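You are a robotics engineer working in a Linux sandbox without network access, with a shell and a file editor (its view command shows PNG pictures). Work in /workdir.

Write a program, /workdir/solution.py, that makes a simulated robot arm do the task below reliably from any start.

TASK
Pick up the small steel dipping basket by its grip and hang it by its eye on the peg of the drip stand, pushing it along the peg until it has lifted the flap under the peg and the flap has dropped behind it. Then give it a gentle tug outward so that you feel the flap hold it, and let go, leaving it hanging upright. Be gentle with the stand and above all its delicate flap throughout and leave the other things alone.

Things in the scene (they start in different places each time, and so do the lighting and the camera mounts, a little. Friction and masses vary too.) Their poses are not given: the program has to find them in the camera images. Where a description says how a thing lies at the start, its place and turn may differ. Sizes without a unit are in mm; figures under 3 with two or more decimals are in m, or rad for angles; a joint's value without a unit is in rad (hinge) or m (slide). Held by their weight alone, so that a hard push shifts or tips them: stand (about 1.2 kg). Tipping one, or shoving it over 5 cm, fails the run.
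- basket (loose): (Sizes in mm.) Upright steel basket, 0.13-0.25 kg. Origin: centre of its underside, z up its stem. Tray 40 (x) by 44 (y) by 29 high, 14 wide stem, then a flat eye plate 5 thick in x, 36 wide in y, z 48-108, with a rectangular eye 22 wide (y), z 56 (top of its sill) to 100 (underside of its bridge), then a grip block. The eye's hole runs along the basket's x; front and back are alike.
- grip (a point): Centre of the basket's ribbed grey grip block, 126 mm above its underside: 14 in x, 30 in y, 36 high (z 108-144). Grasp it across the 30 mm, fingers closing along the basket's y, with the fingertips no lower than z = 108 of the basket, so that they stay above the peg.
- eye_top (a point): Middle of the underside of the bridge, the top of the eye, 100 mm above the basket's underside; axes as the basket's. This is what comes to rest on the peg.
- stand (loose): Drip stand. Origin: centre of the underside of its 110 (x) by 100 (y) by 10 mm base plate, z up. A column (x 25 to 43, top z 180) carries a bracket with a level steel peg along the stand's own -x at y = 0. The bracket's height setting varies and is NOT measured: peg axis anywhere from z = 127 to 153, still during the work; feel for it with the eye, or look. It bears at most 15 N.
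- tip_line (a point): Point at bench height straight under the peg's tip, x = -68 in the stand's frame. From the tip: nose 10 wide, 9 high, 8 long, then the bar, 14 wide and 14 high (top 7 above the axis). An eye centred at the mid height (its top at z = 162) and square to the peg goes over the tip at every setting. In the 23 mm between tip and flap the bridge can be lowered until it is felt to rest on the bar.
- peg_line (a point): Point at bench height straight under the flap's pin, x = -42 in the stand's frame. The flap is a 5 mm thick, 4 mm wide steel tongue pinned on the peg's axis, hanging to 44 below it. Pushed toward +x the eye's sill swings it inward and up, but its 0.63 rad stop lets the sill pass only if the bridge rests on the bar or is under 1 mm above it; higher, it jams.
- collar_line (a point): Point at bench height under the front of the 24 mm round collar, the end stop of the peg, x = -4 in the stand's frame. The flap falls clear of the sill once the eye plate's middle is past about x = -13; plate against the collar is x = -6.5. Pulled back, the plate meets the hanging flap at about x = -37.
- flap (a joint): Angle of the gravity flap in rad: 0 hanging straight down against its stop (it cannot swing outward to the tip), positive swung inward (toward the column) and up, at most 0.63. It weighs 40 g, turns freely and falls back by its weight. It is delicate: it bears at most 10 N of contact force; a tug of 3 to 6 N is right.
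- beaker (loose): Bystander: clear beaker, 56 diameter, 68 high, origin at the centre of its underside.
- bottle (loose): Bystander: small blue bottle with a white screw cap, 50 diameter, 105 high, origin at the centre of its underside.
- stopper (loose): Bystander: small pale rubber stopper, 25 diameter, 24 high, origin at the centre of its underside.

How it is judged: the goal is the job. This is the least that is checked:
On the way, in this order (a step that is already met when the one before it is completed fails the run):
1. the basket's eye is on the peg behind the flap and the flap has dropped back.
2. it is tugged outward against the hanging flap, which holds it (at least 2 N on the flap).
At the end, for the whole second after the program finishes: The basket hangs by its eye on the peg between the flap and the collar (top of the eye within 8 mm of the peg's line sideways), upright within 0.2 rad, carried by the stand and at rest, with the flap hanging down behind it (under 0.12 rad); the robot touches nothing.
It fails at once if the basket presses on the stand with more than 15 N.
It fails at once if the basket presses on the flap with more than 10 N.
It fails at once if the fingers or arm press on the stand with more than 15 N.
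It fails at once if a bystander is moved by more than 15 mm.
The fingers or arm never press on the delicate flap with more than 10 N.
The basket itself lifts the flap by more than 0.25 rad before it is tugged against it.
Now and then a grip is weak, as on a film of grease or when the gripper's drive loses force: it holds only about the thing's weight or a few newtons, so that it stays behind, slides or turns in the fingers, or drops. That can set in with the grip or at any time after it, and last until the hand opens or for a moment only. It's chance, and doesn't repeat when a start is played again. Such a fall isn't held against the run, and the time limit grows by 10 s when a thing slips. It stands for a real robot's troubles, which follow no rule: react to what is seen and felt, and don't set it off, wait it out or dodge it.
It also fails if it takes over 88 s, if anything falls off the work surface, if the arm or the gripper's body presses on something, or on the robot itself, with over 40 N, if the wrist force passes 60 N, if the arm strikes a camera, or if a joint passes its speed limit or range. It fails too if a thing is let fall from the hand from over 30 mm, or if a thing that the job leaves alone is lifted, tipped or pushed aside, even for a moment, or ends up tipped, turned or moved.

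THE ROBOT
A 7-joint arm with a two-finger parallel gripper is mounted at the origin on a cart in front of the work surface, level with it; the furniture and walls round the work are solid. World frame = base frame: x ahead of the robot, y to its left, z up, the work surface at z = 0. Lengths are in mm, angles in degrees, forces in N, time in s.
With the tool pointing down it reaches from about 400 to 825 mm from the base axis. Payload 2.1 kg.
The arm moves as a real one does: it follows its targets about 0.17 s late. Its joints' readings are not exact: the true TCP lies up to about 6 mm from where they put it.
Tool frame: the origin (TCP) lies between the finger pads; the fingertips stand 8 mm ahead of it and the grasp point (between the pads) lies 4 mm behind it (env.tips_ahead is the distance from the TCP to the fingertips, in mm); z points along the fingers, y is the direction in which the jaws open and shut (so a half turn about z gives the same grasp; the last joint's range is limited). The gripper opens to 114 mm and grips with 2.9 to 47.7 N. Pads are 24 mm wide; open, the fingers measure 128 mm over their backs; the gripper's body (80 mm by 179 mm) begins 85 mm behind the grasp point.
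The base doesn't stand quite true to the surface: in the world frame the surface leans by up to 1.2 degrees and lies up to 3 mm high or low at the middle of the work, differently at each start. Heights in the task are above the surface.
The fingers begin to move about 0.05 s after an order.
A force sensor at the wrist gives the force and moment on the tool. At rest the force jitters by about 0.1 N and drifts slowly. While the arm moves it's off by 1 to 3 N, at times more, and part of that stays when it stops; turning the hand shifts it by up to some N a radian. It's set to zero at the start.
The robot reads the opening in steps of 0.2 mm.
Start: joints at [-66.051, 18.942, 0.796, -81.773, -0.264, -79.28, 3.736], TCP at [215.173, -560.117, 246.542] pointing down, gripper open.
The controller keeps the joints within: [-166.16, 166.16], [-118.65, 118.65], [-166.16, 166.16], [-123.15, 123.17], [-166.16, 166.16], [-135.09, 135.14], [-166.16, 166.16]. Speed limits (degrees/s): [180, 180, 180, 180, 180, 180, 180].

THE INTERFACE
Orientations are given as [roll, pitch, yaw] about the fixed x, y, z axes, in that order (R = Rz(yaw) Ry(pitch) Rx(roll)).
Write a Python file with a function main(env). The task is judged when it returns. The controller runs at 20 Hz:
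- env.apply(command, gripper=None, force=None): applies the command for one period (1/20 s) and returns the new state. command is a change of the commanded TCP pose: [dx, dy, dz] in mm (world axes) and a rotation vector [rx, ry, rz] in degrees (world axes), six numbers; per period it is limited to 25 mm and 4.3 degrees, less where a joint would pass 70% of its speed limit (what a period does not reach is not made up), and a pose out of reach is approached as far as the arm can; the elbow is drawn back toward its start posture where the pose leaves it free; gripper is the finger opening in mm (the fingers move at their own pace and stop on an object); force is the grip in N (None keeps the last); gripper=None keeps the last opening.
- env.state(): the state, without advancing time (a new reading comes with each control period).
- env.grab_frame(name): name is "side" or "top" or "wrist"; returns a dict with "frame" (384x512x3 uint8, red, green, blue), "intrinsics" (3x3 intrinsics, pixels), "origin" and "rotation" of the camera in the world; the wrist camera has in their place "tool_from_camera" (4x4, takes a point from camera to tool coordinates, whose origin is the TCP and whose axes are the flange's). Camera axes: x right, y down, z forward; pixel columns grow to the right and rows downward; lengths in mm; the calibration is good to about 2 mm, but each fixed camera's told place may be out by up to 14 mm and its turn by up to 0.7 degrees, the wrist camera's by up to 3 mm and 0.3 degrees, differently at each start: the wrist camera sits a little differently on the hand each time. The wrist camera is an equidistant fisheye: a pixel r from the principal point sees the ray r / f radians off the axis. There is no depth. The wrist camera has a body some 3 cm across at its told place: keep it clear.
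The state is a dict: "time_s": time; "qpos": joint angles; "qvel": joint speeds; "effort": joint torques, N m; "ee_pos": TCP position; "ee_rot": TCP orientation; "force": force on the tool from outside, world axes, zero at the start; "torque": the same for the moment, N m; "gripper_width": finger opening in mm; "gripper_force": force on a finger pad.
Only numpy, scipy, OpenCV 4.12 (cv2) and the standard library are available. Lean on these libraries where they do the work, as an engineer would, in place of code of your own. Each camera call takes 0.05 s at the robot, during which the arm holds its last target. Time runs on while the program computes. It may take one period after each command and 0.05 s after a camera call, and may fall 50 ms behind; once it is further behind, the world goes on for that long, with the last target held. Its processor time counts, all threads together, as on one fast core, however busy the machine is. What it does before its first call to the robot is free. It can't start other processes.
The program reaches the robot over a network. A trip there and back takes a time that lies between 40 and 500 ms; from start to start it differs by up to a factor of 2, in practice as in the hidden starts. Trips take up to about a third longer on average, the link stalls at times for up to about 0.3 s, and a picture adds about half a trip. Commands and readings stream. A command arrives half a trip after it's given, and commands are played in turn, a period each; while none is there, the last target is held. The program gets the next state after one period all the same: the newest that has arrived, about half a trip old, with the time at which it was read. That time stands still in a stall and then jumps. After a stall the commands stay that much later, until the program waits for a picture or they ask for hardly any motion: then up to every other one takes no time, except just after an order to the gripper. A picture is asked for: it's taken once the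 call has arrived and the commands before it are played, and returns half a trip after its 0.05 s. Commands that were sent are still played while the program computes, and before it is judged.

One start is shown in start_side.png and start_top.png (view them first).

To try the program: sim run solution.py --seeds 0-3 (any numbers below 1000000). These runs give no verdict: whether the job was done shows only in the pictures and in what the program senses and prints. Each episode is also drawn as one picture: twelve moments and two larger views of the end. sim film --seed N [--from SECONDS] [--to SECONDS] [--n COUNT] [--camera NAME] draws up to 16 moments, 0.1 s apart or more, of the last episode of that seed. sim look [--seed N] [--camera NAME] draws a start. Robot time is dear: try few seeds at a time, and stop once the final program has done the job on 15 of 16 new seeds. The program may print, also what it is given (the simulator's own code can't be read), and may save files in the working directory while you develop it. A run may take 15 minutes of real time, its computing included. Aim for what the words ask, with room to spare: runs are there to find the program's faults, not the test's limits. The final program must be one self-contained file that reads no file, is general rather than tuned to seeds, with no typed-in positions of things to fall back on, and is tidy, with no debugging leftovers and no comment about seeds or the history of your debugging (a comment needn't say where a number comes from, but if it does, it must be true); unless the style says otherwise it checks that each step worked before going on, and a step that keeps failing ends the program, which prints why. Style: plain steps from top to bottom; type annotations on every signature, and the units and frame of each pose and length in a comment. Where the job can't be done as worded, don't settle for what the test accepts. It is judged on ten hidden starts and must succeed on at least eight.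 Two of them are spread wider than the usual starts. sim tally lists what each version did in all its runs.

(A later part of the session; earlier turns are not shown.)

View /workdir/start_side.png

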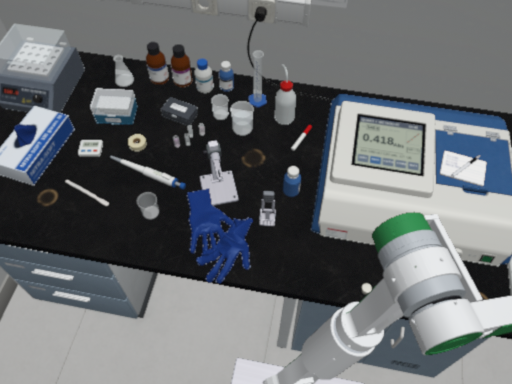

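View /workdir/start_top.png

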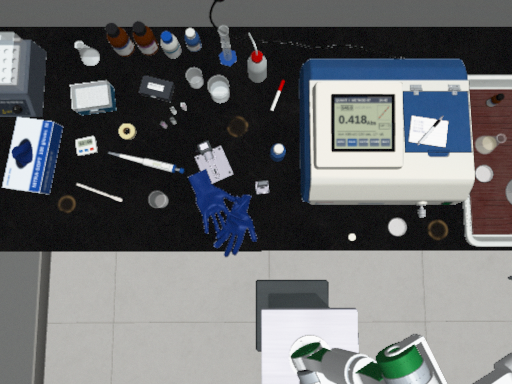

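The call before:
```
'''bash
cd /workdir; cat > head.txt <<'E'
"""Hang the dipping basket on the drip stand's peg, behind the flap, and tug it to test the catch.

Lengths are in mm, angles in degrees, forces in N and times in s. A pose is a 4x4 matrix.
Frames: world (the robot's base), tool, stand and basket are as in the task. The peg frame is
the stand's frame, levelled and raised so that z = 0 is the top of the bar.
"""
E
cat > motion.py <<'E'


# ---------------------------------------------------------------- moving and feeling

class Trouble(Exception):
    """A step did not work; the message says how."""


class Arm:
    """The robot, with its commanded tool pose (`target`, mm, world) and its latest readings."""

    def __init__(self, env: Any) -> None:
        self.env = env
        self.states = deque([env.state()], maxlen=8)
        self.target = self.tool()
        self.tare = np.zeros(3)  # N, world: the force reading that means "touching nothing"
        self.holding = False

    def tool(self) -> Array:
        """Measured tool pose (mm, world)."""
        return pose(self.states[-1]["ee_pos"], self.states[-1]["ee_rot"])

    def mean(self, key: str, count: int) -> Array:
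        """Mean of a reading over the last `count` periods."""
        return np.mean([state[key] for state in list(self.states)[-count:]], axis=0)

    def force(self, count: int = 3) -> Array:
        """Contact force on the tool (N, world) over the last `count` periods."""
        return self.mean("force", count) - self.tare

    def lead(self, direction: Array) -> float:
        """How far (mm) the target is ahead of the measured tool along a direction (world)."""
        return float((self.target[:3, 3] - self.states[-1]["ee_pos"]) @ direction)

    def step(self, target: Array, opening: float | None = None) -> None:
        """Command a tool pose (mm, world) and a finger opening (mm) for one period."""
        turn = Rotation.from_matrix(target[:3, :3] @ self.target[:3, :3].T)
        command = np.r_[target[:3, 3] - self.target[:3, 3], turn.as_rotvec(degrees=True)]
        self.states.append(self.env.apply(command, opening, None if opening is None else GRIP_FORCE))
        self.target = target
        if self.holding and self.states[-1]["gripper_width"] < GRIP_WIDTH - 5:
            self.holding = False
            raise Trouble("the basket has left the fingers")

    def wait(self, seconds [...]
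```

```text
seed 0: stopped at 88.00 s: out of time (88.0 s, 0.77 s of it while the program computed)
  peaks (forces smoothed over 0.04 s; joint_speed as a share of its limit): {'wrist_N': 8.95, 'joint_speed': 0.2}
  printed:
    DBG bench [436.05 225.4    6.17   0.44   0.24  10.4 ] 1.0
    DBG hold [ 0.17  0.1  23.74  0.1  -0.22  0.37] 1.0 -0.22859847582710724 115.74383343901499
    DBG check 17.9 0.9791666666666666 0.21443697911360005 39.782973969122395
    DBG weight [-0.06 -0.02 -1.66]
    DBG check 21.4 1.0 0.13220002887004512 39.782705317629734
    DBG lineup [594.63 209.4    2.14  -0.16  -0.04  19.43] 150.64698152944183 0.6846846846846847 [-88.71   1.27  10.04]
    DBG check 25.1 0.9166666666666666 0.20981166526755146 39.78279517861665
    DBG touch 29.5 [-53.99  -0.01   0.31]
    push 29.66 [-52.8    0.     0.08] [-54.    -0.01  -0.07] [0.14 0.04 3.03]
    push 29.85 [-51.6    0.     0.35] [-53.99  -0.01  -0.1 ] [0.21 0.16 4.33]
    push 30.06 [-50.4    0.     0.55] [-54.    -0.02  -0.16] [0.18 0.3  6.75]
    push 30.15 [-49.8    0.     0.61] [-54.    -0.02  -0.13] [-0.28  0.13  6.42]
    push 30.46 [-49.2    0.     0.67] [-52.14  -0.45  -0.09] [-0.76 -0.29  5.09]
    push 30.64 [-48.     0.     0.61] [-50.85  -0.36  -0.04] [-0.71 -0.34  3.92]
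    push 30.86 [-46.8    0.     0.41] [-49.72  -0.04  -0.  ] [-0.41 -0.    2.49]
    push 31.05 [-45.6    0.     0.29] [-48.39   0.23   0.05] [-0.27 -0.1   1.58]
    push 31.26 [-44.4    0.     0.16] [-47.17   0.19   0.09] [-0.06 -0.02  0.8 ]
    push 31.46 [-43.5    0.     0.04] [-45.95   0.1    0.1 ] [-0.07 -0.07  0.46]
    push 31.66 [-43.5    0.    -0.01] [-44.7    0.05   0.12] [ 0.16 -0.02  0.29]
    push 31.86 [-43.5    0.    -0.05] [-43.7    0.01   0.11] [0.08 0.15 0.44]
    push 32.05 [-43.5    0.    -0.11] [-43.53  -0.01   0.11] [-0.   -0.12  0.31]
    push 32.26 [-43.5   0.   -0.1] [-43.51   0.01   0.1 ] [ 0.09 -0.06  0.55]
    push 32.46 [-43.2    0.    -0.14] [-43.49  -0.     0.1 ] [ 0.14 -0.07  0.44]
    push 32.65 [-42.9    0.    -0.13] [-43.37  -0.02   0.1 ] [ 0.06 -0.22  0.77]
    push 32.86 [-41.7    0.    -0.12] [-43.2   -0.02   0.1 ] [ 0.02 -0.09  1.04]
    push 33.06 [-40.5    0.    -0.14] [-42.6   -0.04   0.09] [-0.27 -0.16  0.97]
    push 33.25 [-39.3   0.   -0.1] [-41.59  -0.04   0.07] [0.34 0.01 1.26]
    push 33.44 [-38.1   0.   -0.1] [-40.47  -0.04   0.07] [-0.06 -0.14  1.53]
    push 33.66 [-36.9    0.    -0.06] [-39.19  -0.02   0.09] [-0.08 -0.29  1.62]
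    push 33.85 [-35.7    0.    -0.08] [-38.04  -0.01   0.1 ] [ 0.02 -0.44  1.62]
    push 34.06 [-34.5    0.    -0.03] [-36.82  -0.01   0.09] [-0.14 -0.36  1.96]
    push 34.25 [-33.3   -0.    -0.04] [-35.66  -0.01   0.1 ] [-0.29 -0.27  1.88]
    push 34.46 [-32.1   -0.    -0.06] [-34.42  -0.01   0.1 ] [-0.13 -0.17  1.86]
    push 34.66 [-30.9    0.    -0.05] [-33.22  -0.02   0.11] [-0.59 -0.03  1.93]
    push 34.86 [-29.7    0.    -0.01] [-32.02  -0.02   0.11] [-0.1   0.07  2.18]
    push 35.05 [-28.5    0.    -0.03] [-30.86  -0.02   0.13] [-0.31 -0.38  1.87]
    push 35.25 [-27.3    0.    -0.03] [-29.68  -0.01   0.12] [-0.43 -0.31  2.23]
    push 35.45 [-26.1    0.     0.05] [-28.47  -0.     0.12] [-0.52 -0.18  2.41]
    push 35.66 [-24.9    0.     0.04] [-27.23  -0.02   0.12] [-0.44 -0.28  2.29]
    push 35.86 [-23.7   -0.    -0.01] [-26.04  -0.     0.12] [-0.32 -0.02  2.04]
    push 36.06 [-22.5    0.     0.03] [-24.84   0.01   0.13] [-0.35 -0.04  2.44]
    push 36.26 [-21.3    0.     0.04] [-23.6   -0.01   0.14] [-0.7  -0.19  2.15]
    push 36.45 [-20.1    0.     0.01] [-22.47   0.01   0.15] [-0.58 -0.09  1.94]
    push 36.66 [-18.9    0.     0.02] [-21.2   -0.     0.16] [-0.26 -0.19  2.13]
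    push 36.86 [-17.7    0.     0.07] [-20.    -0.01   0.16] [-0.5  -0.12  2.45]
    push 37.06 [-16.5    0.     0.07] [-18.81  -0.01   0.17] [-0.04 -0.2   2.41]
    push 37.26 [-15.3    0.     0.08] [-17.64  -0.01   0.17] [-0.34 -0.33  2.56]
    push 37.46 [-14.1   0.    0.1] [-16.43  -0.01   0.18] [-0.33 -0.27  2.43]
    push 37.65 [-12.9    0.     0.07] [-15.25   0.01   0.18] [-0.38 -0.3   2.26]
    push 37.85 [-11.7    0.     0.09] [-14.07   0.02   0.2 ] [-0.52 -0.24  2.42]
    push 38.05 [-10.5    0.     0.12] [-12.87   0.     0.2 ] [-0.26 -0.28  2.29]
    push 38.26 [-9.3  -0.    0.14] [-11.63  -0.01   0.21] [-0.37 -0.17  2.42]
    push 38.46 [-9.    0.    0.11] [-10.42  -0.     0.22] [-0.32 -0.39  2.44]
    DBG check 40.0 0.75 0.532119577387391 39.782801208493765
    DBG catch 46.3 [-37.45   0.02   2.34]
    tug 46.4 [-37.53   0.     2.07] [-37.52   0.01   2.35] [ 1.31  0.25 -0.57]
    tug 46.5 [-37.73   0.     2.07] [-37.66   0.02   2.36] [ 1.64  0.33 -0.5 ]
    tug 46.6 [-37.93   0.     2.07] [-37.72   0.03   2.38] [ 1.73  0.17 -0.44]
    tug 46.7 [-38.13   0.     2.07] [-37.74   0.01   2.37] [ 1.95 -0.03 -0.15]
    tug 46.8 [-38.32   0.     2.07] [-37.8    0.01   2.38] [ 2.05  0.23 -0.24]
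    tug 46.9 [-38.45   0.     2.07] [-37.88   0.01   2.39] [ 2.26  0.1  -0.36]
    tug 46.99 [-38.52   0.     2.07] [-37.91   0.01   2.4 ] [ 2.43  0.08 -0.51]
    tug 47.09 [-38.57   0.     2.07] [-37.94   0.03   2.4 ] [ 2.54  0.14 -0.35]
    tug 47.2 [-38.59   0.     2.07] [-37.99  -0.     2.39] [ 2.61  0.14 -0.38]
    tug 47.3 [-38.61   0.     2.07] [-38.01   0.01   2.4 ] [ 2.7   0.19 -0.56]
    tug 47.39 [-38.65   0.     2.07] [-38.42   0.02   2.38] [ 2.52  0.18 -0.38]
    tug 47.5 [-38.83   0.     2.07] [-38.46   0.04   2.39] [ 2.2   0.14 -0.32]
    tug 47.6 [-38.98   0.     2.07] [-38.47   0.04   2.4 ] [ 2.14  0.2  -0.33]
    tug 47.7 [-39.07   0.     2.07] [-38.47   0.03   2.41] [ 2.24  0.13 -0.37]
    tug 47.8 [-39.14   0.     2.07] [-38.48   0.02   2.39] [ 2.08  0.18 -0.26]
    tug 47.9 [-39.2    0.     2.07] [-38.54   0.03   2.31] [2.27 0.14 0.19]
    tug 48.0 [-39.22   0.     2.07] [-38.6    0.02   2.1 ] [2.5  0.17 0.64]
    tug 48.1 [-39.24   0.     2.07] [-38.67   0.     1.95] [2.59 0.17 0.57]
    tug 48.2 [-39.26   0.     2.07] [-38.77  -0.     1.98] [2.87 0.01 0.41]
    tug 48.3 [-39.3    0.     2.07] [-39.14   0.     1.97] [2.7  0.06 0.33]
    tug 48.4 [-39.49   0.     2.07] [-39.31   0.     1.97] [2.35 0.15 0.39]
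    tug 48.49 [-39.68   0.     2.07] [-39.34   0.01   1.99] [2.5  0.21 0.13]
    tug 48.6 [-39.81   0.     2.07] [-39.37   0.01   2.  ] [ 2.48  0.11 -0.05]
    tug 48.69 [-39.89   0.     2.07] [-39.42   0.02   2.02] [ 2.67 -0.02 -0.13]
    tug 48.8 [-39.94   0.     2.07] [-39.66   0.01   2.03] [ 2.73  0.15 -0.3 ]
    tug 48.89 [-40.11   0.     2.07] [-40.     0.03   2.01] [ 2.33  0.21 -0.18]
    tug 48.98 [-40.31   0.     2.07] [-40.06   0.02   2.05] [ 2.51  0.04 -0.37]
    tug 49.1 [-40.45   0.     2.07] [-40.05   0.02   2.1 ] [ 2.49  0.11 -0.48]
    tug 49.2 [-40.56   0.     2.07] [-40.08   0.02   2.12] [ 2.3   0.38 -0.34]
    tug 49.3 [-40.65   0.     2.07] [-40.14   0.     2.17] [ 2.55  0.2  -0.17]
    tug 49.4 [-40.71   0.     2.07] [-40.2    0.     2.21] [ 2.57  0.25 -0.25]
    tug 49.5 [-40.77   0.     2.07] [-40.26   0.02   2.22] [ 2.69  0.09 -0.3 ]
    tug 49.59 [-40.81   0.     2.07] [-40.57   0.     2.22] [ 2.73  0.29 -0.18]
    tug 49.7 [-40.98   0.     2.07] [-40.72   0.01   2.22] [ 2.33  0.31 -0.02]
    tug 49.8 [-41.16   0.     2.07] [-40.75   0.01   2.23] [ 2.42 -0.02 -0.01]
    tug 49.9 [-41.26   0.     2.07] [-40.78   0.02   2.23] [ 2.51  0.09 -0.17]
    tug 50.0 [-41.34   0.     2.07] [-40.82   0.01   2.22] [ 2.56  0.25 -0.19]
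    tug 50.1 [-41.39   0.     2.07] [-40.88   0.02   2.23] [ 2.74  0.16 -0.27]
    tug 50.2 [-41.43   0.     2.07] [-40.96   0.02   2.23] [ 2.86  0.28 -0.36]
    tug 50.3 [-41.51   0.     2.07] [-41.37   0.01   2.19] [ 2.65  0.17 -0.23]
    tug 50.39 [-41.7    0.     2.07] [-41.42   0.02   2.2 ] [ 2.44  0.14 -0.01]
    tug 50.49 [-41.85   0.     2.07] [-41.44  -0.01   2.21] [ 2.58  0.18 -0.09]
    tug 50.59 [-41.93   0.     2.07] [-41.48   0.01   2.2 ] [ 2.5   0.32 -0.05]
    tug 50.7 [-42.01   0.     2.07] [-41.51  -0.     2.21] [ 2.61  0.28 -0.12]
    tug 50.73 [-42.07   0.     2.07] [-41.53   0.01   2.2 ] [2.59 0.3  0.  ]
    tug 50.89 [-42.11   0.     2.07] [-41.63   0.     2.22] [ 2.57  0.29 -0.11]
    tug 51.0 [-42.23   0.     2.07] [-42.04   0.01   2.18] [ 2.42  0.23 -0.07]
    tug 51.09 [-42.43   0.     2.07] [-42.07  -0.01   2.2 ] [2.37 0.14 0.09]
    tug 51.2 [-42.57   0.     2.07] [-42.11  -0.01   2.2 ] [ 2.37  0.19 -0.18]
    tug 51.3 [-42.66   0.     2.07] [-42.16   0.     2.2 ] [ 2.6   0.05 -0.08]
    At 51.9 s the flap was not felt to hold (at most 2.9 N); setting it down to grip it anew.
    DBG peg [-24.02  -1.47  -0.99   0.45   0.21  -0.42] [0.   0.   0.   0.03 0.18 0.18 0.33 0.26 0.23 0.9  0.9  0.51 0.5  0.21 0.51]
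    DBG hold [-0.27 -0.11 23.96  0.46 -0.13 -0.65] 0.8333333333333334 0.22941818568741695 115.96221787156438
    push 57.75 [-23.9    0.    -1.61] [-23.94  -1.47  -1.3 ] [-0.05  0.22  4.88]
    push 57.96 [-22.7   -0.    -1.43] [-23.96  -1.47  -1.35] [-0.13  0.43  6.75]
    push 58.16 [-21.5   -0.    -1.37] [-23.96  -1.48  -1.39] [-0.02  0.58  8.45]
    push 58.36 [-20.3   -0.    -1.31] [-23.96  -1.5   -1.4 ] [-0.25  1.04 10.22]
    push 58.56 [-19.7   -0.    -1.25] [-23.95  -1.48  -1.37] [-0.17  0.65 10.1 ]
    push 58.75 [-19.7   -0.    -1.19] [-23.9   -1.47  -1.37] [-0.85  0.67 10.41]
    push 58.95 [-19.4   -0.    -1.13] [-23.86  -1.49  -1.37] [-1.41  0.57 10.5 ]
    push 59.15 [-19.4   -0.    -1.07] [-23.85  -1.49  -1.37] [-1.58  0.51 10.63]
    push 59.36 [-19.4   -0.    -1.01] [-23.85  -1.48  -1.37] [-1.77  0.56 10.7 ]
    push 59.55 [-19.4   -0.    -0.95] [-23.84  -1.49  -1.38] [-1.84  0.45 10.44]
    push 59.76 [-19.4   -0.    -0.89] [-23.82  -1.5   -1.36] [-1.59  0.49 10.26]
    push 59.96 [-19.4   -0.    -0.83] [-23.83  -1.5   -1.37] [-1.5   0.46 10.23]
    push 60.15 [-19.4   -0.    -0.77] [-23.82  -1.49  -1.35] [-1.54  0.57 10.17]
    push 60.36 [-19.4   -0.    -0.71] [-23.82  -1.5   -1.35] [-1.44  0.39 10.01]
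    push 60.56 [-19.4   -0.    -0.65] [-23.83  -1.51  -1.34] [-1.48  0.55  9.86]
    push 60.75 [-19.4   -0.    -0.59] [-23.84  -1.5   -1.36] [-1.4   0.34  9.64]
    push 60.96 [-19.4   -0.    -0.53] [-23.84  -1.48  -1.35] [-1.3   0.42  9.75]
    push 61.16 [-19.4   -0.    -0.47] [-23.83  -1.49  -1.33] [-1.47  0.38  9.46]
    push 61.36 [-19.4   -0.    -0.41] [-23.84  -1.5   -1.35] [-1.22  0.43  9.27]
    push 61.55 [-19.4   -0.    -0.35] [-23.85  -1.5   -1.34] [-1.23  0.38  9.11]
    push 61.71 [-19.4   -0.    -0.29] [-23.85  -1.49  -1.33] [-1.2   0.27  9.03]
    push 61.95 [-19.4   -0.    -0.23] [-23.85  -1.48  -1.33] [-1.04  0.37  8.89]
    push 62.16 [-19.4   -0.    -0.17] [-23.85  -1.5   -1.32] [-1.01  0.35  8.71]
    push 62.36 [-19.4   -0.    -0.11] [-23.85  -1.5   -1.33] [-0.98  0.39  8.64]
    push 62.56 [-19.4   -0.    -0.05] [-23.85  -1.49  -1.32] [-0.84  0.26  8.6 ]
    push 62.75 [-19.4   -0.     0.01] [-23.86  -1.5   -1.32] [-1.02  0.4   8.35]
    push 62.96 [-19.4   -0.     0.07] [-23.88  -1.5   -1.32] [-0.89  0.46  8.15]
    push 63.15 [-19.4   -0.     0.13] [-23.87  -1.49  -1.31] [-0.85  0.42  8.12]
    push 63.36 [-19.4   -0.     0.19] [-23.87  -1.49  -1.31] [-0.86  0.37  7.78]
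    push 63.56 [-19.4   -0.     0.25] [-23.87  -1.5   -1.3 ] [-0.64  0.46  7.88]
    push 63.76 [-19.4   -0.     0.31] [-23.87  -1.5   -1.31] [-0.56  0.38  7.64]
    push 63.96 [-19.4   -0.     0.37] [-23.88  -1.5   -1.3 ] [-0.66  0.26  7.46]
    push 64.16 [-19.4   -0.     0.43] [-23.88  -1.49  -1.29] [-0.58  0.35  7.47]
    push 64.36 [-19.4   -0.     0.49] [-23.88  -1.49  -1.29] [-0.63  0.34  7.28]
    push 64.56 [-19.4   -0.     0.55] [-23.89  -1.48  -1.29] [-0.6   0.41  7.17]
    push 64.76 [-19.4   -0.     0.61] [-23.89  -1.48  -1.28] [-0.34  0.25  7.01]
    push 64.96 [-19.4   -0.     0.67] [-23.87  -1.47  -1.27] [-0.49  0.13  6.31]
    push 65.16 [-18.5   -0.     0.58] [-21.67  -0.97  -1.19] [-0.59 -0.21  3.45]
    push 65.35 [-17.3    0.     0.26] [-20.62  -0.22  -1.08] [-0.13 -0.3   1.27]
    push 65.55 [-16.7   -0.     0.01] [-18.38   0.2   -0.27] [ 0.34 -0.24  0.62]
    push 65.76 [-15.5  -0.    0.1] [-15.46   0.52   0.04] [ 0.19 -0.26  0.9 ]
    push 65.95 [-14.3   -0.     0.02] [-16.09   0.16   0.08] [ 0.01 -0.09  0.49]
    push 66.16 [-14.    -0.    -0.06] [-15.54   0.07   0.17] [ 0.21 -0.26  0.43]
    push 66.36 [-14.   -0.   -0.1] [-14.49   0.05   0.12] [-0.06 -0.08  0.37]
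    push 66.56 [-14.    -0.    -0.12] [-14.03   0.01   0.04] [ 0.1  -0.16  0.48]
    push 66.76 [-13.1   -0.    -0.12] [-13.99  -0.02   0.01] [ 0.13 -0.06  0.53]
    push 66.94 [-12.8    0.    -0.19] [-13.98  -0.    -0.02] [0.12 0.13 0.45]
    push 67.16 [-12.8    0.    -0.22] [-13.11   0.01   0.  ] [0.39 0.05 0.32]
    push 67.36 [-12.5   -0.    -0.22] [-12.84   0.    -0.08] [ 0.08 -0.11  0.6 ]
    push 67.56 [-11.6   -0.    -0.27] [-12.82  -0.    -0.1 ] [ 0.07 -0.08  0.51]
    push 67.76 [-10.4   -0.    -0.28] [-12.24   0.    -0.1 ] [ 0.11 -0.19  0.52]
    push 67.96 [-10.1   -0.    -0.33] [-11.85  -0.02  -0.17] [0.07 0.01 0.65]
    push 68.15 [-9.   -0.   -0.31] [-11.86  -0.09  -0.22] [-0.03 -0.09  0.68]
    push 68.36 [-9.   -0.   -0.35] [-11.77  -0.12  -0.4 ] [-0.92 -0.04  0.7 ]
    push 68.55 [-9.   -0.   -0.29] [-11.22  -0.17  -0.69] [-3.   -0.12  1.37]
    DBG check 69.6 0.7916666666666666 0.38109407218371416 39.77250516414642
    DBG catch 77.1 [-39.72   0.02   2.08]
    tug 77.18 [-39.81   0.     1.82] [-39.79   0.04   2.08] [1.42 0.07 0.22]
    tug 77.28 [-40.01   0.     1.82] [-39.93   0.04   2.09] [1.58 0.24 0.16]
    tug 77.38 [-40.21   0.     1.82] [-40.01   0.05   2.12] [1.8  0.07 0.24]
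    tug 77.47 [-40.41   0.     1.82] [-40.01   0.03   2.12] [2.04 0.07 0.08]
    tug 77.58 [-40.59   0.     1.82] [-40.08   0.05   2.12] [2.04 0.19 0.16]
    tug 77.68 [-40.72   0.     1.82] [-40.15   0.04   2.14] [2.29 0.21 0.13]
    tug 77.78 [-40.79   0.     1.82] [-40.19   0.04   2.14] [ 2.57  0.18 -0.11]
    tug 77.88 [-40.82   0.     1.82] [-40.23   0.05   2.13] [ 2.67  0.13 -0.06]
    tug 77.98 [-40.83   0.     1.82] [-40.48   0.04   2.12] [ 2.66 -0.07  0.06]
    tug 78.08 [-40.99   0.     1.82] [-40.73   0.02   2.12] [ 2.18 -0.02  0.22]
    tug 78.17 [-41.19   0.     1.82] [-40.74   0.04   2.13] [2.08 0.2  0.22]
    tug 78.28 [-41.32   0.     1.82] [-40.74   0.03   2.12] [2.18 0.18 0.08]
    tug 78.38 [-41.39   0.     1.82] [-40.75   0.02   2.13] [ 2.14  0.16 -0.01]
    tug 78.47 [-41.45   0.     1.82] [-40.74   0.03   2.13] [ 2.18  0.09 -0.02]
    tug 78.58 [-41.48   0.     1.82] [-40.8    0.05   2.08] [2.18 0.1  0.32]
    tug 78.67 [-41.52   0.     1.82] [-40.8    0.02   1.98] [ 2.16 -0.05  0.96]
    tug 78.78 [-41.55   0.     1.82] [-40.89   0.02   1.73] [2.35 0.31 1.07]
    tug 78.88 [-41.57   0.     1.82] [-40.98   0.02   1.71] [2.64 0.16 0.96]
    tug 78.88 [-41.58   0.     1.82] [-40.98   0.02   1.71] [2.81 0.11 0.8 ]
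    tug 78.88 [-41.57   0.     1.82] [-40.98   0.02   1.71] [2.81 0.11 0.8 ]
    tug 79.17 [-41.57   0.     1.82] [-41.6    0.01   1.72] [2.64 0.13 0.71]
    tug 79.28 [-41.77   0.     1.82] [-41.61  -0.     1.74] [2.35 0.04 0.52]
< truncated lines 191-229 >
....38   6.46]
    DBG check 26.6 1.0 0.7168663043531751 39.91535246372223
    DBG touch 31.7 [-53.85  -0.1   -2.54]
    push 31.93 [-52.8    0.     0.12] [-53.72  -0.13  -0.06] [-0.48  0.17  3.06]
    push 32.13 [-51.6   0.    0.3] [-53.73  -0.13  -0.13] [-0.49  0.16  4.45]
    push 32.33 [-50.4    0.     0.55] [-53.69  -0.14  -0.14] [-0.87  0.14  6.35]
    push 32.53 [-49.2    0.     0.61] [-51.96  -0.29  -0.11] [-0.92  0.16  4.99]
    push 32.73 [-48.     0.     0.54] [-50.56  -0.13  -0.11] [-0.81 -0.13  3.95]
    push 32.93 [-46.8    0.     0.43] [-49.18   0.14  -0.09] [-0.42 -0.15  2.99]
    push 33.13 [-45.6    0.     0.28] [-47.9    0.26  -0.06] [-0.55 -0.12  1.78]
    push 33.33 [-44.4    0.     0.16] [-46.64   0.23  -0.05] [-0.25 -0.22  1.23]
    push 33.53 [-43.2    0.     0.04] [-45.37   0.12  -0.03] [-0.32  0.22  0.59]
    push 33.73 [-42.6    0.    -0.01] [-44.14   0.05  -0.04] [-0.19 -0.06  0.46]
    push 33.93 [-42.6    0.    -0.13] [-43.13   0.02  -0.03] [-0.27 -0.07  0.16]
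    push 34.13 [-42.6    0.    -0.18] [-42.68  -0.02  -0.03] [-0.14 -0.1  -0.03]
    push 34.33 [-42.6    0.    -0.19] [-42.64  -0.03  -0.06] [-0.16 -0.01  0.07]
    push 34.53 [-42.6    0.    -0.22] [-42.62  -0.03  -0.05] [-0.05 -0.14  0.17]
    push 34.73 [-42.6    0.    -0.22] [-42.6   -0.02  -0.06] [-0.26 -0.02  0.38]
    push 34.93 [-42.6    0.    -0.27] [-42.59  -0.04  -0.06] [-0.27 -0.1   0.36]
    push 35.13 [-42.6    0.    -0.33] [-42.57  -0.03  -0.06] [-0.22 -0.07  0.16]
    push 35.33 [-42.6    0.    -0.35] [-42.56  -0.03  -0.07] [-0.16 -0.15  0.27]
    push 35.53 [-42.6    0.    -0.37] [-42.42  -0.04  -0.08] [-0.22 -0.16  0.33]
    push 35.73 [-42.6   0.   -0.4] [-42.38  -0.05  -0.09] [-0.25 -0.15  0.33]
    push 35.93 [-42.6    0.    -0.44] [-42.33  -0.05  -0.07] [-0.07  0.01  0.28]
    push 36.13 [-42.6    0.    -0.47] [-42.3   -0.04  -0.07] [-0.2  -0.13  0.42]
    push 36.33 [-42.6    0.    -0.52] [-42.27  -0.06  -0.08] [-0.32 -0.09  0.24]
    push 36.53 [-42.6    0.    -0.52] [-42.23  -0.05  -0.07] [-0.26  0.04  0.34]
    push 36.73 [-42.6    0.    -0.56] [-42.21  -0.05  -0.09] [-0.32  0.11  0.4 ]
    push 36.93 [-42.6    0.    -0.58] [-42.17  -0.05  -0.07] [-0.34  0.01  0.45]
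    push 37.13 [-42.6    0.    -0.62] [-42.16  -0.04  -0.08] [-0.25 -0.06  0.42]
    push 37.33 [-42.     0.    -0.63] [-42.14  -0.05  -0.11] [-0.31  0.11  0.65]
    push 37.53 [-40.8    0.    -0.55] [-42.15  -0.06  -0.16] [-0.18 -0.06  1.59]
    push 37.73 [-39.6    0.    -0.03] [-42.13  -0.07  -0.3 ] [-0.59  0.19  5.74]
    push 37.93 [-38.4    0.     0.09] [-41.14  -0.32  -0.32] [-1.37  0.05  7.15]
    push 38.12 [-37.2    0.     0.15] [-39.8   -0.44  -0.3 ] [-1.37  0.06  6.02]
    push 38.33 [-36.     0.     0.21] [-38.35  -0.29  -0.28] [-0.77 -0.47  5.35]
    push 38.53 [-34.8    0.     0.24] [-37.09  -0.05  -0.26] [-0.64 -0.4   4.53]
    push 38.73 [-33.6    0.     0.11] [-35.86   0.2   -0.25] [-0.52 -0.13  3.57]
    push 38.93 [-32.4    0.     0.05] [-34.63   0.27  -0.25] [-0.5  -0.07  2.92]
    push 39.13 [-31.2    0.    -0.04] [-33.38   0.25  -0.23] [-0.58  0.25  2.14]
    push 39.33 [-30.     0.    -0.09] [-32.16   0.15  -0.24] [-0.42  0.39  1.82]
    push 39.53 [-28.8   0.   -0.2] [-30.94   0.06  -0.25] [-0.42  0.09  1.41]
    push 39.73 [-27.6    0.    -0.21] [-29.71   0.04  -0.25] [-0.17  0.02  1.33]
    push 39.85 [-26.4    0.    -0.25] [-29.    -0.    -0.25] [-0.39  0.11  1.05]
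    push 40.13 [-25.2    0.    -0.34] [-27.5    0.03  -0.26] [-0.36 -0.18  0.8 ]
    push 40.33 [-24.     0.    -0.37] [-26.59   0.01  -0.28] [-0.03  0.17  0.76]
    push 40.53 [-22.8    0.    -0.37] [-25.34  -0.01  -0.29] [-0.23 -0.02  0.72]
    push 40.73 [-21.6    0.    -0.45] [-24.13  -0.01  -0.3 ] [-0.38 -0.26  0.59]
    push 40.93 [-20.4    0.    -0.42] [-22.91   0.    -0.32] [-0.24  0.12  0.79]
    push 41.13 [-19.2    0.    -0.43] [-21.71  -0.04  -0.34] [ 0.01 -0.32  0.91]
    push 41.33 [-18.     0.    -0.47] [-20.52  -0.03  -0.35] [-0.06 -0.14  0.99]
    push 41.53 [-16.8    0.    -0.44] [-19.33  -0.01  -0.37] [-0.46  0.03  1.17]
    push 41.73 [-15.6    0.    -0.52] [-18.13  -0.02  -0.39] [-0.27  0.06  0.76]
    push 41.93 [-14.4    0.    -0.52] [-16.9    0.01  -0.4 ] [-0.21 -0.11  0.9 ]
    push 42.13 [-13.2    0.    -0.54] [-15.71  -0.02  -0.4 ] [-0.26  0.05  1.09]
    push 42.33 [-12.     0.    -0.52] [-14.52  -0.02  -0.43] [-0.05 -0.19  1.2 ]
    push 42.53 [-10.8    0.    -0.57] [-13.33  -0.04  -0.44] [-0.09 -0.04  0.91]
    push 42.73 [-9.6   0.   -0.58] [-12.19  -0.03  -0.46] [-0.22 -0.09  1.13]
    push 42.93 [-9.    0.   -0.66] [-10.93  -0.03  -0.48] [-0.36 -0.15  0.64]
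    push 43.13 [-9.    0.   -0.64] [-9.72 -0.04 -0.48] [-0.51 -0.12  0.99]
    DBG check 44.0 0.8571428571428571 1.234446732104118 39.915363788604736
    DBG catch 51.4 [-39.01  -0.03   1.77]
    tug 51.45 [-39.22   0.     1.52] [-39.13  -0.03   1.81] [ 1.52 -0.28  0.22]
    tug 51.55 [-39.42   0.     1.52] [-39.24   0.01   1.83] [ 2.01 -0.38  0.08]
    tug 51.65 [-39.62   0.     1.52] [-39.39   0.02   1.85] [ 2.3  -0.18 -0.15]
    tug 51.75 [-39.82   0.     1.52] [-40.12   0.08   1.83] [ 2.37 -0.06  0.01]
    tug 51.85 [-40.02   0.     1.52] [-40.19   0.1    1.84] [ 2.21 -0.13  0.22]
    tug 51.95 [-40.22   0.     1.52] [-40.2    0.09   1.84] [ 2.09 -0.14  0.27]
    tug 52.05 [-40.42   0.     1.52] [-40.2    0.08   1.84] [ 2.06 -0.04  0.22]
    tug 52.15 [-40.62   0.     1.52] [-40.2    0.1    1.84] [ 2.18 -0.19  0.12]
    tug 52.25 [-40.76   0.     1.52] [-40.21   0.09   1.82] [ 2.14 -0.03  0.07]
    tug 52.35 [-40.85   0.     1.52] [-40.2    0.09   1.83] [2.15 0.06 0.05]
    tug 52.45 [-40.91   0.     1.52] [-40.21   0.07   1.83] [ 2.3  -0.04  0.14]
    tug 52.54 [-40.93   0.     1.52] [-40.23   0.05   1.84] [ 2.29 -0.03  0.17]
    tug 52.65 [-40.95   0.     1.52] [-40.19   0.06   1.84] [2.02 0.01 0.11]
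    tug 52.75 [-40.99   0.     1.52] [-40.17   0.06   1.85] [1.92 0.08 0.13]
    tug 52.85 [-41.01   0.     1.52] [-40.19   0.04   1.75] [1.99 0.25 0.59]
    tug 52.94 [-41.03   0.     1.52] [-40.27  -0.04   1.54] [2.23 0.25 0.64]
    tug 53.05 [-41.04   0.     1.52] [-40.33  -0.08   1.37] [2.32 0.2  0.68]
    tug 53.15 [-41.06   0.     1.52] [-40.39  -0.1    1.26] [2.54 0.08 0.73]
    tug 53.25 [-41.06   0.     1.52] [-40.6   -0.1    1.26] [2.72 0.14 0.68]
    tug 53.35 [-41.18   0.     1.52] [-40.93  -0.09   1.27] [2.42 0.07 0.82]
    tug 53.45 [-41.36   0.     1.52] [-40.97  -0.07   1.29] [ 2.32 -0.01  0.6 ]
    tug 53.55 [-41.49   0.     1.52] [-41.01  -0.08   1.29] [ 2.38 -0.02  0.15]
    tug 53.65 [-41.57   0.     1.52] [-41.07  -0.09   1.34] [ 2.57  0.08 -0.2 ]
    tug 53.75 [-41.67   0.     1.52] [-41.5   -0.1    1.33] [ 2.36  0.02 -0.01]
    tug 53.85 [-41.87   0.     1.52] [-41.57  -0.09   1.4 ] [ 2.13  0.05 -0.17]
    tug 53.95 [-42.05   0.     1.52] [-41.59  -0.07   1.5 ] [ 2.23 -0.08 -0.18]
    tug 54.05 [-42.16   0.     1.52] [-41.64  -0.06   1.57] [ 2.35 -0.05 -0.07]
    tug 54.15 [-42.25   0.     1.52] [-41.78   0.01   1.62] [ 2.25 -0.19 -0.28]
    tug 54.25 [-42.41   0.     1.52] [-42.16  -0.01   1.62] [ 2.17  0.03 -0.12]
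    tug 54.35 [-42.6    0.     1.52] [-42.24  -0.01   1.63] [ 2.2  -0.04 -0.03]
    tug 54.45 [-42.74   0.     1.52] [-42.27  -0.01   1.61] [ 2.37 -0.17 -0.08]
    tug 54.55 [-42.83   0.     1.52] [-42.3    0.01   1.63] [ 2.42 -0.04 -0.07]
    tug 54.65 [-42.9    0.     1.52] [-42.64   0.     1.61] [ 2.1  -0.05 -0.04]
    tug 54.75 [-43.1    0.     1.52] [-42.84   0.02   1.62] [ 1.97 -0.01  0.02]
    tug 54.85 [-43.29   0.     1.52] [-42.86  -0.     1.62] [ 2.27 -0.02 -0.06]
    tug 54.95 [-43.4    0.     1.52] [-42.88  -0.01   1.63] [ 2.33 -0.   -0.01]
    tug 55.05 [-43.48   0.     1.52] [-42.93   0.01   1.62] [ 2.45 -0.06  0.03]
    tug 55.15 [-43.54   0.     1.52] [-43.     0.01   1.62] [ 2.54 -0.   -0.18]
    tug 55.25 [-43.62   0.     1.52] [-43.4    0.     1.62] [ 2.35  0.08 -0.09]
    tug 55.35 [-43.82   0.     1.52] [-43.47  -0.01   1.62] [2.32 0.08 0.14]
    tug 55.45 [-43.95   0.     1.52] [-43.5    0.     1.63] [ 2.42 -0.05  0.09]
    tug 55.55 [-44.05   0.     1.52] [-43.54   0.     1.61] [2.55 0.07 0.09]
    tug 55.65 [-44.11   0.     1.52] [-43.59   0.     1.62] [ 2.7  -0.1  -0.02]
    tug 55.75 [-44.14   0.     1.52] [-43.82   0.     1.61] [ 2.58 -0.04  0.02]
    tug 55.85 [-44.31   0.     1.52] [-44.07  -0.03   1.61] [2.08 0.13 0.36]
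    tug 55.95 [-44.5    0.     1.52] [-44.11  -0.03   1.61] [2.35 0.09 0.18]
    tug 56.05 [-44.61   0.     1.52] [-44.13  -0.01   1.61] [ 2.44 -0.05  0.26]
    tug 56.15 [-44.7    0.     1.52] [-44.17  -0.02   1.6 ] [2.37 0.03 0.22]
    tug 56.24 [-44.77   0.     1.52] [-44.21  -0.01   1.63] [2.56 0.09 0.16]
    tug 56.35 [-44.83   0.     1.52] [-44.62  -0.04   1.61] [2.36 0.09 0.28]
    At 56.9 s the flap was not felt to hold (at most 2.7 N); setting it down to grip it anew.
    DBG peg [-23.32  -0.77  -1.54   0.48  -0.2   -0.45] [0.   0.08 0.07 0.03 0.18 0.18 0.28 0.23 0.28 0.9  0.9  0.74 0.58 0.39 0.55]
    DBG hold [ 0.32 -0.31 23.23  0.51  0.16  0.31] 0.8333333333333334 -0.2751182193921038 115.23098052261037
    push 62.9 [-21.89   0.    -1.63] [-22.97  -0.77  -1.59] [ 0.19 -0.25  2.93]
    push 63.1 [-20.69   0.    -1.44] [-22.97  -0.78  -1.67] [ 0.05 -0.45  4.94]
    push 63.3 [-19.49   0.    -1.22] [-22.93  -0.76  -1.71] [-0.52 -0.55  7.73]
    push 63.5 [-18.29   0.    -1.16] [-21.2   -0.42  -1.69] [-1.06 -0.17  6.85]
    push 63.7 [-17.09   0.    -1.1 ] [-19.55   0.02  -1.7 ] [-0.81 -0.06  6.35]
    push 63.9 [-15.89   0.    -1.04] [-18.19   0.36  -1.7 ] [-0.38 -0.15  5.32]
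    push 64.1 [-14.69   0.    -1.07] [-16.92   0.77  -1.68] [-0.35 -0.15  4.17]
    push 64.3 [-13.49   0.    -1.2 ] [-15.71   1.14  -1.66] [-0.25 -0.14  3.15]
    push 64.5 [-12.29   0.    -1.29] [-14.46   1.3   -1.67] [-0.27 -0.08  2.33]
    push 64.7 [-11.09   0.    -1.43] [-13.22   0.95  -1.65] [0.   0.09 1.51]
    push 64.9 [-9.89  0.   -1.47] [-12.41   0.42  -1.66] [-0.44  0.3   1.55]
    push 65.1 [-9.    0.   -1.41] [-12.3    0.37  -1.68] [-2.32  0.59  2.37]
    push 65.3 [-9.    0.   -1.39] [-10.61  -0.15  -1.69] [-2.36  0.66  2.01]
    DBG check 66.3 0.7916666666666666 0.22384768160281965 39.987143874168396
    DBG catch 74.6 [-40.75  -0.01   0.89]
    tug 74.72 [-40.96   0.     0.61] [-40.86  -0.01   0.9 ] [ 1.77 -0.26 -0.27]
    tug 74.83 [-41.16   0.     0.61] [-41.02   0.03   0.94] [ 2.11 -0.12 -0.1 ]
    tug 74.92 [-41.36   0.     0.61] [-41.74   0.09   0.93] [2.29 0.01 0.06]
    tug 75.03 [-41.56   0.     0.61] [-41.84   0.11   0.94] [2.01 0.07 0.37]
    tug 75.12 [-41.76   0.     0.61] [-41.86   0.09   0.95] [ 2.08 -0.09  0.09]
    tug 75.22 [-41.96   0.     0.61] [-41.87   0.11   0.94] [ 2.24 -0.08  0.21]
    tug 75.33 [-42.16   0.     0.61] [-41.88   0.12   0.94] [ 2.24 -0.03  0.2 ]
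    tug 75.42 [-42.34   0.     0.61] [-41.87   0.1    0.94] [ 2.22 -0.12  0.03]
    tug 75.53 [-42.45   0.     0.61] [-41.87   0.12   0.95] [ 2.16 -0.16  0.08]
    tug 75.62 [-42.52   0.     0.61] [-41.88   0.1    0.94] [2.36 0.11 0.13]
    tug 75.72 [-42.56   0.     0.61] [-41.88   0.09   0.95] [2.35 0.17 0.23]
    tug 75.83 [-42.58   0.     0.61] [-41.89   0.06   0.95] [2.4  0.12 0.2 ]
    tug 75.92 [-42.6    0.     0.61] [-41.89   0.07   0.94] [2.27 0.11 0.12]
    tug 76.03 [-42.62   0.     0.61] [-41.91   0.06   0.95] [2.25 0.16 0.07]
    tug 76.12 [-42.65   0.     0.61] [-41.9    0.06   0.93] [2.24 0.29 0.12]
    tug 76.22 [-42.66   0.     0.61] [-41.93   0.02   0.84] [2.28 0.34 0.66]
    tug 76.32 [-42.67   0.     0.61] [-41.98  -0.03   0.68] [2.48 0.3  0.76]
    tug 76.42 [-42.69   0.     0.61] [-42.39  -0.1    0.44] [2.44 0.17 0.69]
    tug 76.53 [-42.87   0.     0.61] [-42.71  -0.18   0.19] [2.2  0.11 0.84]
    tug 76.62 [-43.07   0.     0.61] [-42.72  -0.18   0.18] [2.14 0.07 0.73]
    tug 76.72 [-43.22   0.     0.61] [-42.75  -0.17   0.19] [ 2.28 -0.03  0.66]
    tug 76.83 [-43.32   0.     0.61] [-42.93  -0.15   0.23] [ 2.45 -0.08  0.28]
    tug 76.92 [-43.47   0.     0.61] [-43.41  -0.16   0.23] [ 2.24 -0.06  0.24]
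    tug 77.03 [-43.67   0.     0.61] [-43.47  -0.15   0.3 ] [ 2.08  0.02 -0.05]
    tug 77.12 [-43.87   0.     0.61] [-43.48  -0.14   0.43] [ 2.13 -0.01 -0.08]
    tug 77.22 [-44.02   0.     0.61] [-43.51  -0.11   0.52] [ 2.09 -0.11 -0.11]
    tug 77.33 [-44.14   0.     0.61] [-43.54  -0.08   0.62] [ 2.04 -0.08  0.08]
    tug 77.42 [-44.23   0.     0.61] [-43.68  -0.06   0.69] [ 2.26  0.17 -0.13]
    tug 77.52 [-44.36   0.     0.61] [-44.06  -0.04   0.67] [ 2.03  0.15 -0.06]
    tug 77.62 [-44.56   0.     0.61] [-44.11  -0.04   0.69] [2.02 0.08 0.07]
    tug 77.72 [-44.7    0.     0.61] [-44.13  -0.04   0.7 ] [ 1.99 -0.1   0.11]
    tug 77.83 [-44.81   0.     0.61] [-44.16  -0.03   0.7 ] [ 2.14 -0.06 -0.06]
    tug 77.92 [-44.87   0.     0.61] [-44.43  -0.02   0.68] [2.26 0.04 0.03]
    tug 78.03 [-45.04   0.     0.61] [-44.69  -0.     0.68] [1.95 0.15 0.05]
    tug 78.12 [-45.23   0.     0.61] [-44.73   0.01   0.7 ] [ 2.02  0.02 -0.14]
    tug 78.22 [-45.36   0.     0.61] [-44.76  -0.01   0.7 ] [ 2.03  0.05 -0.23]
    tug 78.33 [-45.44   0.     0.61] [-44.81   0.01   0.7 ] [ 2.29 -0.09 -0.2 ]
    tug 78.42 [-45.51   0.     0.61] [-45.2    0.     0.68] [ 1.94 -0.03  0.18]
    tug 78.53 [-45.71   0.     0.61] [-45.34   0.01   0.69] [1.8  0.04 0.26]
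    tug 78.62 [-45.88   0.     0.61] [-45.36   0.01   0.69] [2.16 0.12 0.09]
    tug 78.72 [-45.98   0.     0.61] [-45.4    0.01   0.69] [2.03 0.01 0.02]
    At 79.4 s the flap was not felt to hold (at most 2.5 N); setting it down to grip it anew.
    DBG peg [-23.67   0.64  -2.     0.3    0.3   -0.13] [0.   0.12 0.08 0.21 0.21 0.18 0.31 0.28 0.1  0.92 0.92 0.7  0.55 0.37 0.58]
    DBG hold [-0.09 -0.42 23.54  0.34 -0.14  0.06] 0.875 0.049129256276136415 115.54701682521711
    push 85.13 [-22.74   0.    -2.43] [-23.65   0.66  -2.44] [ 0.03 -0.71  2.7 ]
    push 85.33 [-21.54   0.    -2.42] [-23.29   0.93  -2.44] [-0.57 -0.24  2.78]
    push 85.53 [-20.34  -0.    -2.39] [-22.09   1.29  -2.45] [-0.45 -0.28  2.69]
    push 85.73 [-19.14  -0.    -2.37] [-20.99   1.18  -2.46] [-0.52  0.06  2.79]
    push 85.92 [-17.94  -0.    -2.4 ] [-19.93   0.64  -2.47] [-0.47  0.26  2.59]
    push 86.13 [-16.74   0.    -2.42] [-18.81   0.05  -2.49] [-0.28 -0.13  2.29]
    push 86.33 [-15.54   0.    -2.43] [-17.72  -0.14  -2.49] [-0.35 -0.3   2.21]
    push 86.53 [-14.34   0.    -2.46] [-16.47  -0.12  -2.51] [-0.29 -0.14  1.98]
    push 86.73 [-13.14  -0.    -2.55] [-15.24  -0.03  -2.5 ] [-0.36 -0.25  1.46]
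    push 86.93 [-11.94   0.    -2.54] [-14.74  -0.01  -2.53] [-1.15 -0.15  1.81]
    push 87.13 [-10.74  -0.    -2.29] [-14.26  -0.12  -2.54] [-3.31  0.16  3.35]
    push 87.33 [-9.54  0.   -2.29] [-12.31  -0.32  -2.55] [-2.8   0.02  2.77]
    push 87.53 [-9.    0.   -2.38] [-10.53  -0.26  -2.58] [-2.6  -0.29  2.39]
seed 0 drawn, picture: /workdir/pics/film_16_0.png
seed 1 drawn, picture: /workdir/pics/film_16_1.png
2 run
```

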